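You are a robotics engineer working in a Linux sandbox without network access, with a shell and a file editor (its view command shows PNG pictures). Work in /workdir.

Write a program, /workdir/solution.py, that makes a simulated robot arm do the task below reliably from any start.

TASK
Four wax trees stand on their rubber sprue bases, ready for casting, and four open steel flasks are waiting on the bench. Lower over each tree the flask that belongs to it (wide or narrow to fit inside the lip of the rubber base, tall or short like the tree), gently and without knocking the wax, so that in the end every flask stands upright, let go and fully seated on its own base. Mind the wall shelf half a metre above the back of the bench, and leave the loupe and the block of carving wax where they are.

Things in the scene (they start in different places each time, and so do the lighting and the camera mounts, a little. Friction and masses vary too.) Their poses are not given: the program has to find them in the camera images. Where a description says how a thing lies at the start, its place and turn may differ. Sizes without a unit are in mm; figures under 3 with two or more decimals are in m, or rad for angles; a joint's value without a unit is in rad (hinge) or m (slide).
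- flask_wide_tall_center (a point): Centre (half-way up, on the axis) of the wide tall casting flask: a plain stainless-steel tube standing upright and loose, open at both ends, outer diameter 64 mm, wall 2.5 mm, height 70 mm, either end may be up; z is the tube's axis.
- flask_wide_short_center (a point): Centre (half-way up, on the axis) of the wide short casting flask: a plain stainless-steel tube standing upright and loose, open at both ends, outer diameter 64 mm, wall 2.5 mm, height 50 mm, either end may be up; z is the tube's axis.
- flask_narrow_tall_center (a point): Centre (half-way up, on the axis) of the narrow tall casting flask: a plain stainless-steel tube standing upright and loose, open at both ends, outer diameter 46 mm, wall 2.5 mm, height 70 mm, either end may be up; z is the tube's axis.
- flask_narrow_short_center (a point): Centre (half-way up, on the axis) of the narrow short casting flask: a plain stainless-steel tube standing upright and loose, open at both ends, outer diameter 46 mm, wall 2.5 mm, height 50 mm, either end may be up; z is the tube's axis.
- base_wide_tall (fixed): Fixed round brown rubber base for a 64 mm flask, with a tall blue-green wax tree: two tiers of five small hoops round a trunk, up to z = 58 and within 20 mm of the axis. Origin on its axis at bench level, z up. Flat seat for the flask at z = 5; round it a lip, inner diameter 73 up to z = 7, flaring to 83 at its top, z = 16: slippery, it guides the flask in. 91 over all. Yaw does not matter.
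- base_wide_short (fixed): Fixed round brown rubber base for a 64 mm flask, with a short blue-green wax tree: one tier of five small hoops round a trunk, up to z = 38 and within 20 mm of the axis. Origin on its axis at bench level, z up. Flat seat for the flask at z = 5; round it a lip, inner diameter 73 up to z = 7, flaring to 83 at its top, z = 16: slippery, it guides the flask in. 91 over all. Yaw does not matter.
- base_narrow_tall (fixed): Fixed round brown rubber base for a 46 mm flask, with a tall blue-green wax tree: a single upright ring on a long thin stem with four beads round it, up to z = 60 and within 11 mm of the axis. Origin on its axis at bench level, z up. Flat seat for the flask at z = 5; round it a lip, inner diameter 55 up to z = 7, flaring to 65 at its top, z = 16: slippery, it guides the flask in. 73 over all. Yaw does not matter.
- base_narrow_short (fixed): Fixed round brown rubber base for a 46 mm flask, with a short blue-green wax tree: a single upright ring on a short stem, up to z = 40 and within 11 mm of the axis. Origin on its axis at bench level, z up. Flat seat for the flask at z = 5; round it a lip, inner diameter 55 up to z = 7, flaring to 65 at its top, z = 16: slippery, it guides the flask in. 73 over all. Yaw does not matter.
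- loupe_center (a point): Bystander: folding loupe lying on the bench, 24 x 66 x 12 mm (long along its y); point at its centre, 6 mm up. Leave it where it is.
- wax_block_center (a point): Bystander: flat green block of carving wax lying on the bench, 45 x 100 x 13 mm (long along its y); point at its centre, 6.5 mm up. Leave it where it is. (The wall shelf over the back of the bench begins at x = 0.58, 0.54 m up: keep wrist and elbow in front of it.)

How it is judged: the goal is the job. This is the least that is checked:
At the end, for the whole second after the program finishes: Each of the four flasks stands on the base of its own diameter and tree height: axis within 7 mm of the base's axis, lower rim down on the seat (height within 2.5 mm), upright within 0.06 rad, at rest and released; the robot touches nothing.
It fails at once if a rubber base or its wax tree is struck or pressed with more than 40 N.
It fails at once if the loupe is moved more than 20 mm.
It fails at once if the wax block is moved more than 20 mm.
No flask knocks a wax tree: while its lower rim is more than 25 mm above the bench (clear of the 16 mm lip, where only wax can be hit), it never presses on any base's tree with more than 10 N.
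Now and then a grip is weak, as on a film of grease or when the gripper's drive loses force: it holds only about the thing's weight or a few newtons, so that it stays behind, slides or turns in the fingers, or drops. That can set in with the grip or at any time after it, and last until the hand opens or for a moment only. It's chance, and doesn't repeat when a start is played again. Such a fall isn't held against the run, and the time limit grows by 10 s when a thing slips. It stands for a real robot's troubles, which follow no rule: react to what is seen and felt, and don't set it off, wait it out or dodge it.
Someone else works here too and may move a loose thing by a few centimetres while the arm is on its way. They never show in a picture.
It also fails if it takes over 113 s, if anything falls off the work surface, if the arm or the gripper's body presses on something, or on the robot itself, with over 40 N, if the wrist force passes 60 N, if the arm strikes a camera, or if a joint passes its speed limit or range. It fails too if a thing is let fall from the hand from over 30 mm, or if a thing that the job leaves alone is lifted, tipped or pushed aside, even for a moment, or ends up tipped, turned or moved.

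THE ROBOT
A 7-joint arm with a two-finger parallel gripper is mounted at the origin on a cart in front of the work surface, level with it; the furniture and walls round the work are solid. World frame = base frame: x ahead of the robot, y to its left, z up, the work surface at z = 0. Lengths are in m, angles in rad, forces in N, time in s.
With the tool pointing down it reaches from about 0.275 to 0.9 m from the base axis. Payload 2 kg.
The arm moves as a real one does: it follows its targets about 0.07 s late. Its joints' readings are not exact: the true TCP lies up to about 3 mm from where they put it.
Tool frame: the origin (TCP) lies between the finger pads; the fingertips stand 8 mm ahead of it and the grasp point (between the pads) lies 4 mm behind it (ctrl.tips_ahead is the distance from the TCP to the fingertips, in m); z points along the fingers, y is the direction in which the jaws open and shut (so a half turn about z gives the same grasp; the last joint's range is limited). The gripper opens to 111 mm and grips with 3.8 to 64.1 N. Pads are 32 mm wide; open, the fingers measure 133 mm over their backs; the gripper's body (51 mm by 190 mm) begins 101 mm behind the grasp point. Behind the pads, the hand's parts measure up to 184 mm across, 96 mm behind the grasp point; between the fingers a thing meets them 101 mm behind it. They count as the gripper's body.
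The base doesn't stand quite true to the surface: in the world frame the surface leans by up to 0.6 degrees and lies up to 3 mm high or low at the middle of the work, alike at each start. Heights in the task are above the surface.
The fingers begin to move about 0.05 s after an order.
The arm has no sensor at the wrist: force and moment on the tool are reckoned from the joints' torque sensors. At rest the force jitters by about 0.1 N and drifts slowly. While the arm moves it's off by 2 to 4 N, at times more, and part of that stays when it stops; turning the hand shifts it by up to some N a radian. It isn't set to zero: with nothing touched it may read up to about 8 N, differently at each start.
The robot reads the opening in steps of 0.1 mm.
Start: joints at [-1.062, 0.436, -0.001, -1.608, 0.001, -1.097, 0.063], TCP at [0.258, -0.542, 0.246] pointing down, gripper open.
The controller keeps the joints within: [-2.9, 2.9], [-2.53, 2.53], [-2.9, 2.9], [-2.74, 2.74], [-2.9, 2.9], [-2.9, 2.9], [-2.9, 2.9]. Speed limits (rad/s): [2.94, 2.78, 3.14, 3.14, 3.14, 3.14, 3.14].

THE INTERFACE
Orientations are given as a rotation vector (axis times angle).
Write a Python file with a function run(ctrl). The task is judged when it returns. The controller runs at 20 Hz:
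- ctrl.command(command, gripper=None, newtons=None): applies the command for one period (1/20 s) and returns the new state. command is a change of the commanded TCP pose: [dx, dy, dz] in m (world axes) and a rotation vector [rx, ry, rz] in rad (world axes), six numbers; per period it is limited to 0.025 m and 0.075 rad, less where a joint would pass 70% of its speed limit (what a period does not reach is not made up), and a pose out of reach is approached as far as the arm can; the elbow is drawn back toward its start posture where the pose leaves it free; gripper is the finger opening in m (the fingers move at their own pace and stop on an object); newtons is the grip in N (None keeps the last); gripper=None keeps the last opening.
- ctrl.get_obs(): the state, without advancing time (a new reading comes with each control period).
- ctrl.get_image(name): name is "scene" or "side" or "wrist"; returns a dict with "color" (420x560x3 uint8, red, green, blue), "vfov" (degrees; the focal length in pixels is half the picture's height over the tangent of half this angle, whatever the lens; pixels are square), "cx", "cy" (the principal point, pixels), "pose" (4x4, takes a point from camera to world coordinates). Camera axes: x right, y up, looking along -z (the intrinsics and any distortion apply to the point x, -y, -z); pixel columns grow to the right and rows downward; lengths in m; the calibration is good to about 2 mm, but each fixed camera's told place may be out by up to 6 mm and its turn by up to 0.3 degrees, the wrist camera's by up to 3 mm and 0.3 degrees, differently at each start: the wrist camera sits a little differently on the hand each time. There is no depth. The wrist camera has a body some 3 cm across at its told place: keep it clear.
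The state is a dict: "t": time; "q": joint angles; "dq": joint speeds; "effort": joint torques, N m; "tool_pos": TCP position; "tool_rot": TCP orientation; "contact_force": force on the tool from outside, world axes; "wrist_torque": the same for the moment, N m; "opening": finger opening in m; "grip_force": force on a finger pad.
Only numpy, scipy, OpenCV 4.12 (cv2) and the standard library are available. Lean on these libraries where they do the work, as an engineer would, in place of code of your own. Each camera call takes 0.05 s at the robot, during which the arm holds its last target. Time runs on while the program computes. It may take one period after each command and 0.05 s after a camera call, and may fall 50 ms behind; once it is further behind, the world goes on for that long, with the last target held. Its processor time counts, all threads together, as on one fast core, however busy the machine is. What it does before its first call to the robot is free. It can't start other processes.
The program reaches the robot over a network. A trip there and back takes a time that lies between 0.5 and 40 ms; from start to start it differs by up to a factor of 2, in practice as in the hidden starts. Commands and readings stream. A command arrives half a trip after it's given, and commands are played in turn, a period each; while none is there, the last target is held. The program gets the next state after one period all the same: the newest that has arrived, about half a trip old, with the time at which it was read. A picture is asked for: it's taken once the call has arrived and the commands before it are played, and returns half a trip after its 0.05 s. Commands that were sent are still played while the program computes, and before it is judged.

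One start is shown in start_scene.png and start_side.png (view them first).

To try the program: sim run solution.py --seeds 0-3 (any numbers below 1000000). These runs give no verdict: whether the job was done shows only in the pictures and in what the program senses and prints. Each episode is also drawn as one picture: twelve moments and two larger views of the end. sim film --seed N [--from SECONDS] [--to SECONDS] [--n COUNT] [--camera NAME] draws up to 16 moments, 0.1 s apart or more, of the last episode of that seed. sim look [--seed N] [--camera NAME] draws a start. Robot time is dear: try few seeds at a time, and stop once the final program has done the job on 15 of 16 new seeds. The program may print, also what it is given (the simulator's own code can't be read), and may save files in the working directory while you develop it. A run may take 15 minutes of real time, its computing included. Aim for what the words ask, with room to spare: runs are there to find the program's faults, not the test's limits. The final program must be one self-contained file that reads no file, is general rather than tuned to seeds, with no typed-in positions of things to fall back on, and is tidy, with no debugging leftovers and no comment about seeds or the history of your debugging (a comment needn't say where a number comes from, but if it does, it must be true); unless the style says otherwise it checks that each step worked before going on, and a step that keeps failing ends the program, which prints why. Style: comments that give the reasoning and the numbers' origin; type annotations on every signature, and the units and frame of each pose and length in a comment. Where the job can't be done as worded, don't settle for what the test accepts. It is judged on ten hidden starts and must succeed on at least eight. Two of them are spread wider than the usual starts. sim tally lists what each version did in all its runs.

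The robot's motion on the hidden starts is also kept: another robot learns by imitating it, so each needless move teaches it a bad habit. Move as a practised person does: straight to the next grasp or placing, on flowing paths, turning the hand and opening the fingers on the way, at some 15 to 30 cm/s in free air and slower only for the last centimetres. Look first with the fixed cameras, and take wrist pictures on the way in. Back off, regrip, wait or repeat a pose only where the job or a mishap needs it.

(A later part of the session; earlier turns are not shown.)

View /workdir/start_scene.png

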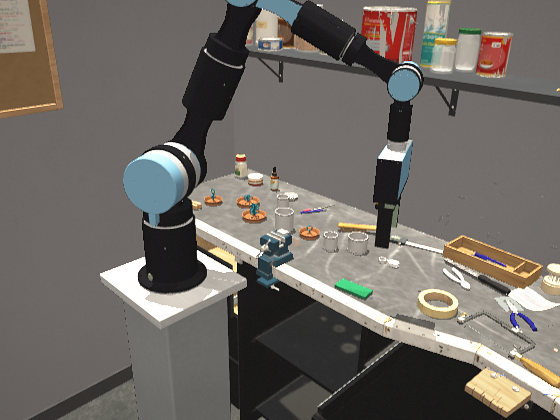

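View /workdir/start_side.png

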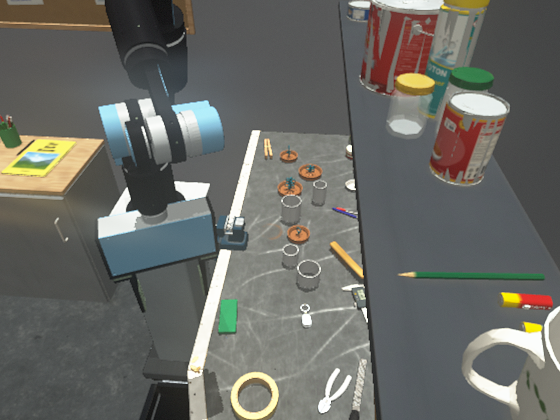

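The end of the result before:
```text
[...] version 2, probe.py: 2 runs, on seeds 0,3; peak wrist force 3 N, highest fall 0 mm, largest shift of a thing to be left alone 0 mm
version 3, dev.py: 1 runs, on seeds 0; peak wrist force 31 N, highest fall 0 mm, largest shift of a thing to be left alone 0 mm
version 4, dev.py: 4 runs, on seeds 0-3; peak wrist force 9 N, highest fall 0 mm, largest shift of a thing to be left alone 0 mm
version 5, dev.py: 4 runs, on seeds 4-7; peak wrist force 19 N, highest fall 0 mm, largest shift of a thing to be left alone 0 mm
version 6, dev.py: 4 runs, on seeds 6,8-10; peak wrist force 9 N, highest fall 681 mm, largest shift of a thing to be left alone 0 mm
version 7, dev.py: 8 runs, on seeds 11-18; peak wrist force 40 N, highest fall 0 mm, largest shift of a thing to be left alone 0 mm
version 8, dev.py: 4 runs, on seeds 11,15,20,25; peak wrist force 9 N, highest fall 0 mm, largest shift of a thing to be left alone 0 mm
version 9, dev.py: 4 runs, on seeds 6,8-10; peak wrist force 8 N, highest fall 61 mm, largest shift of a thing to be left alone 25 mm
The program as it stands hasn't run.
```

```bash
cd /workdir && sed -n 985,1280p solution.py
```

```bash
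cd /workdir && ls pics | head -50; ls looks | head -5; sim --help 2>&1 | head -30
```

```text
    def placing_pose(self, feet: Sequence[Array]) -> Array:
        """Hand pose that stands the held flask upright with its lower rim at one of `feet` (m)."""
        held = self.held
        pitch = np.arctan2(-held.axis[0], -held.axis[2])
        pitch *= abs(pitch) > 0.04  # smaller readings are noise
        yaws = self.yaws() if abs(pitch) < 2 * UPRIGHT else np.linspace(-2.2, 2.2, 45)
        poses = np.array([(*foot, yaw, pitch) for foot in feet for yaw in yaws])
        poses[:, :3] -= hand_rotation(poses).apply(held.foot)
        return self.best_pose(held.kind, poses)

    def steer(self, pose: Array, start: float | None = None, speed: float = SPEED, until: float = 0.0) -> float:
        """Bends the path so that it ends above `pose`, turned like it; returns the time of arrival."""
        arm = self.arm
        goal = arm.goal
        change = np.r_[np.clip(pose[:2], TRAVEL_MIN, TRAVEL_MAX), goal[2], pose[3:]] - goal
        if np.abs(change).max() < 1e-4:
            return max(arm.clock, until)
        stroke = arm.add(change, start, speed, until)
        if np.hypot(*change[:2]) > 0.05:
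            times = np.arange(stroke.start, stroke.end, PERIOD)
            close = [t for t in times if apart(arm.at(t), VISE_XY) < VISE_RADIUS + 0.055]  # half the open hand
            if close and arm.at(close[-1])[2] < CARRY_Z + VISE_HOP:
                arm.rise(VISE_HOP, close[0] - 0.45)
                arm.rise(-VISE_HOP, close[-1])
        return stroke.end

    # ---- fetching

    def approach(self, kind: Kind) -> Tube:
        """Travels to above a flask, looking on the way. Returns it as just seen from close by,
        since someone may have moved it, with the last centimetres of the travel still to go."""
        arm, bench = self.arm, self.bench

        def aim(start: float | None = None, until: float = 0.0) -> tuple[Array, float]:
            site = bench.sites()[kind]
            if kind in bench.flasks:
                return site, self.steer(self.grasp_pose(bench.flasks[kind]), start, until=until)
            return site, self.steer(np.r_[site[:2], 0, np.clip(arm.goal[3], -0.3, 0.3), 0], start, until=until)

        clear = arm.end - 0.1  # by then the fingers are above the flask they have just left
        site, arrival = aim(arm.end - 0.3)
        if arm.goal[2] > CARRY_Z + 0.001:  # from the start pose: come down on the way, and before the shelf
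            in_front = [t for t in np.arange(arm.clock, arrival, PERIOD) if arm.at(t)[0] < SHELF_SAFE_X]
            arm.add(np.array([0, 0, EMPTY_Z - arm.goal[2], 0, 0]), until=max(in_front, default=0.0))
        arm.run_to(clear)
        for _ in range(MAX_LOOKS):
            arm.opening = open_gap(kind)
            # Look early if the place is only a guess, again while slowing down, and at rest if that was blurred.
            left = arrival - arm.clock
            arm.run_to(arrival - (0.95 if left > 1.3 and kind not in bench.flasks else 0.3 if left > 0.35 else 0.0))
            view = arm.look()
            tubes = bench.update(view)
            if kind not in tubes:  # the fixed cameras may have mistaken which flask stands here
                kind = next((other for other, tube in tubes.items() if apart(tube.centre, site) < 0.04), kind)
            if kind not in tubes and view.sharp and apart(arm.pose, site) < 0.03:
                bench.flasks.pop(kind, None)
                bench.rule_out(site)
            site, arrival = aim(until=arrival)
            if kind in tubes and apart(arm.pose, site) < 0.06:
                return tubes[kind]
        raise Mishap(f"the {kind.name} flask was not found")

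    def search(self, kind: Kind) -> Tube:
        """Finds a dropped flask. One that isn't upright may still roll, so it must be seen twice in one place."""
        arm, bench = self.arm, self.bench
        last, tried = None, []
        arm.run_to(arm.end)
        arm.opening = MAX_OPENING  # out of the camera's way
        for _ in range(MAX_LOOKS):
            # Seen best from 4 cm nearer the robot, where the fingers don't hide it.
            self.steer(np.r_[bench.dropped[kind][:2] - (0.04, 0), 0, np.clip(arm.goal[3], -0.3, 0.3), 0])
            arm.run_to(arm.end + 0.2)
            tube = bench.find_dropped(arm.look(), kind)
            self.say(f"DBG search at {np.round(arm.pose, 3)}: {tube and (np.round(tube.centre, 3), np.round(tube.axis, 2))}")
            if tube is None:
                tried.append(bench.dropped[kind])
                bench.trace_dropped(arm.fixed_views(), kind, tried)
            else:
                at_rest = last and apart(tube.centre, last.centre) < 0.005 and abs(tube.axis @ last.axis) > 0.99
                if (tube.tilt < UPRIGHT or at_rest) and apart(tube.centre, arm.pose) < 0.12:
                    return tube
                bench.dropped[kind] = tube.centre
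            last = tube
        raise Failure(f"the dropped {kind.name} flask was not found")

    def grasp(self, tube: Tube) -> None:
        """Comes down round a flask, closes the fingers and checks what they hold."""
        arm, bench, kind = self.arm, self.bench, tube.kind
        pose, arm.opening = self.grasp_pose(tube), open_gap(kind)
        self.steer(pose, until=arm.end)
        upright = tube.tilt < UPRIGHT
        down = arm.rise(pose[2] - arm.goal[2], arm.end - (0.3 if upright else 0.1), 0.16 if upright else 0.06)
        arm.run_to(down.start)
        rest = arm.state["contact_force"][2]
        while arm.clock < down.end:
            arm.tick()
            if arm.state["contact_force"][2] - rest > 10:  # well above the reading's drift in motion
                arm.freeze()
                bench.lose(kind, tube.centre)
                raise Mishap(f"a finger touched down beside the {kind.name} flask")
        arm.opening, arm.force = 2 * kind.radius - 0.012, GRIP
        for _ in range(10):
            before = arm.state["opening"]
            arm.tick()
            if arm.state["grip_force"] > 0.6 * GRIP and before - arm.state["opening"] < 0.005:
                break
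        view = arm.look()
        self.sound = arm.ctrl.get_obs()
        expected = tube.moved(np.linalg.inv(view.tool))
        held = find_held(view, expected) or expected
        # The opening tells wide from narrow, and the rim's height in the picture tall from short.
        if abs(self.sound["opening"] - 2 * kind.radius) > 0.004 or np.linalg.norm(held.top - expected.top) > 0.014:
            bench.lose(kind, tube.centre)
            raise Mishap(f"the fingers don't hold the {kind.name} flask as expected")
        self.held = held
        bench.dropped.pop(kind, None)
        if upright and all(apart(tube.foot, base.foot) > base.width.base_radius + kind.radius for base in bench.bases):
            self.spots.append(tube.foot)
        self.say(f"DBG holding {kind.name} {np.round(self.held.foot * 1000, 1)} {np.round(self.held.axis, 3)} {self.sound['opening']:.4f} pose {np.round(pose, 3)}")

    # ---- carrying

    def sliding(self) -> bool:
        """A flask that starts to slide lets the pads close in by 1.5 to 2 mm."""
        return self.arm.state["opening"] < self.sound["opening"] - 0.001

    def feel_grip(self) -> None:
        if self.sliding() or self.arm.state["grip_force"] < 0.5 * self.sound["grip_force"]:
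            raise Slip

    def look_carrying(self, slipped: bool = False) -> None:
        """Measures the flask in the hand, and what lies ahead."""
        view = self.arm.look()
        found = find_held(view, self.held, slipped)
        self.held = found or self.held
        self.bench.update(view, self.held.moved(view.tool))
        self.say(f"DBG  held {found is not None} {np.round(self.held.foot * 1000, 1)} {np.round(self.held.axis, 3)} base {np.round(self.bench.base(self.held.kind).foot * 1000, 1)}")

    def catch(self) -> None:
        """Answers a slip: squeezes, stops and looks how the flask sits now."""
        arm, kind = self.arm, self.held.kind
        arm.watch, arm.force = None, FIRM_GRIP
        self.say(f"the {kind.name} flask is slipping")
        if apart(arm.at(arm.clock + PERIOD), arm.pose) > 0.003:
            arm.brake()
        else:
            arm.freeze()
        arm.run_to(arm.clock + 0.15)  # the hand settles and the squeeze builds up
        self.sound = arm.state
        if arm.state["opening"] < 2 * kind.radius - 0.008:
            self.held = None
            self.bench.lose(kind, arm.pose[:3])
            raise Mishap(f"the {kind.name} flask has left the fingers")
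        self.look_carrying(slipped=True)

    def carry(self, speed: float) -> Array:
        """Lifts the flask and takes it to above its base; returns the hand pose that seats it."""
        arm, bench, kind = self.arm, self.bench, self.held.kind

        def seating() -> Array:
            return self.placing_pose([bench.base(kind).foot + SEAT * UP])

        pose = seating()
        if apart(arm.pose, pose) < 0.004 and bench.base(kind).measured:
            self.steer(pose)
            return pose
        lift = arm.rise(CARRY_Z - arm.goal[2], speed=speed)
        arrival = self.steer(pose, lift.end - 0.4, speed)
        for _ in range(MAX_LOOKS):
            # An early look has the base and its tree in full view; from above, the flask hides half of it.
            left = arrival - arm.clock
            arm.run_to(arrival - (0.95 if left > 1.3 and not bench.base(kind).measured else 0.2 if left > 0.25 else 0))
            self.look_carrying()
            pose = seating()
            arrival = self.steer(pose, speed=speed, until=arrival)
            if bench.base(kind).measured and apart(arm.pose, pose) < 0.025:
                return pose
        raise Failure(f"the base for the {kind.name} flask was not found")

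    def lower(self, pose: Array) -> bool:
        """Lowers the flask until it stands; the hand is expected at `pose` then, give or take 7 mm.
        If it meets something on the way, it is lifted and measured again, and the answer is False."""
        arm = self.arm
        down = arm.rise(min(0.0, pose[2] + 0.007 - arm.goal[2]), arm.end - 0.2, CAREFUL_SPEED)
        depth = arm.goal[2] - pose[2] + 0.008
        creep = Stroke(np.array([0, 0, -depth, 0, 0]), down.end - 0.2, max(depth / CREEP_SPEED, 0.1) + 0.1, 0.1)
        arm.strokes.append(creep)
        forces = [arm.state["contact_force"]]
        while arm.clock < creep.end:
            landing = arm.pose[2] < pose[2] + 0.014
            if landing:
                arm.watch, arm.force = None, LIGHT_GRIP
            arm.tick()
            push = arm.state["contact_force"] - np.median(forces[-6:], axis=0)  # free of the reading's slow drift
            forces.append(arm.state["contact_force"])
            # A weak grip lets the flask slide before the push is felt; then the seat's height decides.
            if landing and (push[2] > 3.5 or (self.sliding() and arm.pose[2] < pose[2])):
                break
            if not landing and np.linalg.norm(push) > 7:
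                self.say(f"the {self.held.kind.name} flask met something on the way down")
                arm.freeze()
                arm.run_to(arm.rise(CARRY_Z - arm.goal[2], speed=CAREFUL_SPEED).end)
                self.look_carrying(slipped=True)
                return False
        arm.stop()
        self.say(f"DBG  touch at {1000 * (arm.state['tool_pos'][2] - pose[2]):.1f} {np.round(push, 1)} maxpush {np.abs(np.diff(forces[:-1], axis=0)).max(initial=0):.1f}")
        return True

    def deliver(self) -> None:
        """Takes the held flask to its seat. One that hangs askew, or that slips as it leaves the
        bench, is stood on a free spot instead, to be grasped afresh."""
        arm, kind, slipped = self.arm, self.held.kind, False
        for _ in range(MAX_TRIES):
            arm.watch = self.feel_grip
            try:
                if self.held.tilt > 2 * UPRIGHT:
                    others = self.bench.obstacles(kind)
                    free = [spot for spot in self.spots if np.all(apart(others, spot) > others[:, 2] + kind.radius)]
                    pose = self.placing_pose(free or self.spots)
                    self.steer(pose, arm.rise(CARRY_Z - arm.goal[2], speed=CAREFUL_SPEED).end - 0.2)
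                elif slipped and self.spots and apart(arm.pose, self.spots[-1]) < 0.015:
                    pose = self.placing_pose(self.spots[-1:])
                    self.steer(pose)
                else:
                    pose = self.carry(CAREFUL_SPEED if slipped else SPEED)
                if self.lower(pose):
                    return
            except Slip:
                self.catch()
                slipped = True
        raise Failure(f"the {kind.name} flask could not be put down")

    def release(self, kind: Kind) -> Tube | None:
        """Opens the fingers and returns the flask they held, if it is seen standing."""
        arm, held = self.arm, self.held
        arm.opening, self.held = open_gap(kind), None
        for _ in range(10):
            arm.tick()
            if arm.state["opening"] > arm.opening - JAW_MARGIN:
                break
        if held is None:
            return None
        view = arm.look()
        tube = held.moved(view.tool)
        match, tube = fit_tube(view, tube, tilts(tube, 0.06))
        self.say(f"DBG  released {match.score:.2f} {np.round(1000 * (tube.top - kind.height * UP - self.bench.base(kind).foot), 1)} {tube.tilt:.3f}")
        if match.score > 0.45 and tube.tilt < UPRIGHT:
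            return tube
        self.bench.lose(kind, tube.centre)
        return None

    def run(self) -> None:
        arm, bench, tries = self.arm, self.bench, dict.fromkeys(KINDS, 0)
        between_fingers: Tube | None = None  # a flask that was put down to be grasped afresh
        while todo := [kind for kind in KINDS if kind not in bench.seated]:
            kind = between_fingers.kind if between_fingers else self.next_kind(todo)
            tries[kind] += 1
            if tries[kind] > MAX_TRIES:
                raise Failure(f"the {kind.name} flask is not seated after {MAX_TRIES} tries")
            try:
                tube = between_fingers or (self.search(kind) if kind in bench.dropped else self.approach(kind))
                kind = tube.kind
                if not bench.check_seated(tube):  # a dropped flask may have fallen onto its seat
                    self.grasp(tube)
                    self.deliver()
            except Mishap as mishap:
                if self.held:
                    raise Failure(f"{mishap}, which is still in the hand") from mishap
                self.say(str(mishap))
                arm.brake()
            tube = self.release(kind)
            if tube:
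                bench.check_seated(tube)
            if kind in bench.seated:
                self.say(f"the {kind.name} flask is seated")
            between_fingers = tube if kind not in bench.seated and abs(arm.pose[4]) < UPRIGHT else None
            if not between_fingers:
                arm.rise((CARRY_Z if bench.dropped or abs(arm.pose[4]) > UPRIGHT else EMPTY_Z) - arm.goal[2])
        arm.run_to(arm.end)


def run(ctrl: Any) -> None:
    cv2.setNumThreads(1)  # processor time counts for all threads together
    job = Job(ctrl)
    try:
        job.run()
    except Failure as failure:
        job.arm.watch = None
        job.arm.brake()
        job.say(f"giving up: {failure}")
```

```text
film_13_4.png
film_13_5.png
film_13_6.png
film_13_7.png
film_17_10.png
film_17_6.png
film_17_8.png
film_17_9.png
film_25_11.png
film_25_12.png
film_25_13.png
film_25_14.png
film_25_15.png
film_25_16.png
film_25_17.png
film_25_18.png
film_29_11.png
film_29_15.png
film_29_20.png
film_29_25.png
film_33_10.png
film_33_6.png
film_33_8.png
film_33_9.png
film_3_0.png
film_4_3.png
film_5_0.png
film_9_0.png
film_9_1.png
film_9_2.png
film_9_3.png
look_1.png
look_10.png
look_11.png
look_12.png
look_13.png
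look_14.png
look_15.png
look_16.png
look_17.png
look_18.png
look_19.png
look_2.png
look_20.png
look_21.png
look_22.png
look_23.png
look_24.png
look_25.png
look_26.png
scene_0.png
scene_1.png
scene_10.png
scene_11.png
scene_12.png
usage: sim [-h] {run,look,film,tally} ...

positional arguments:
  {run,look,film,tally}

options:
  -h, --help            show this help message and exit
```

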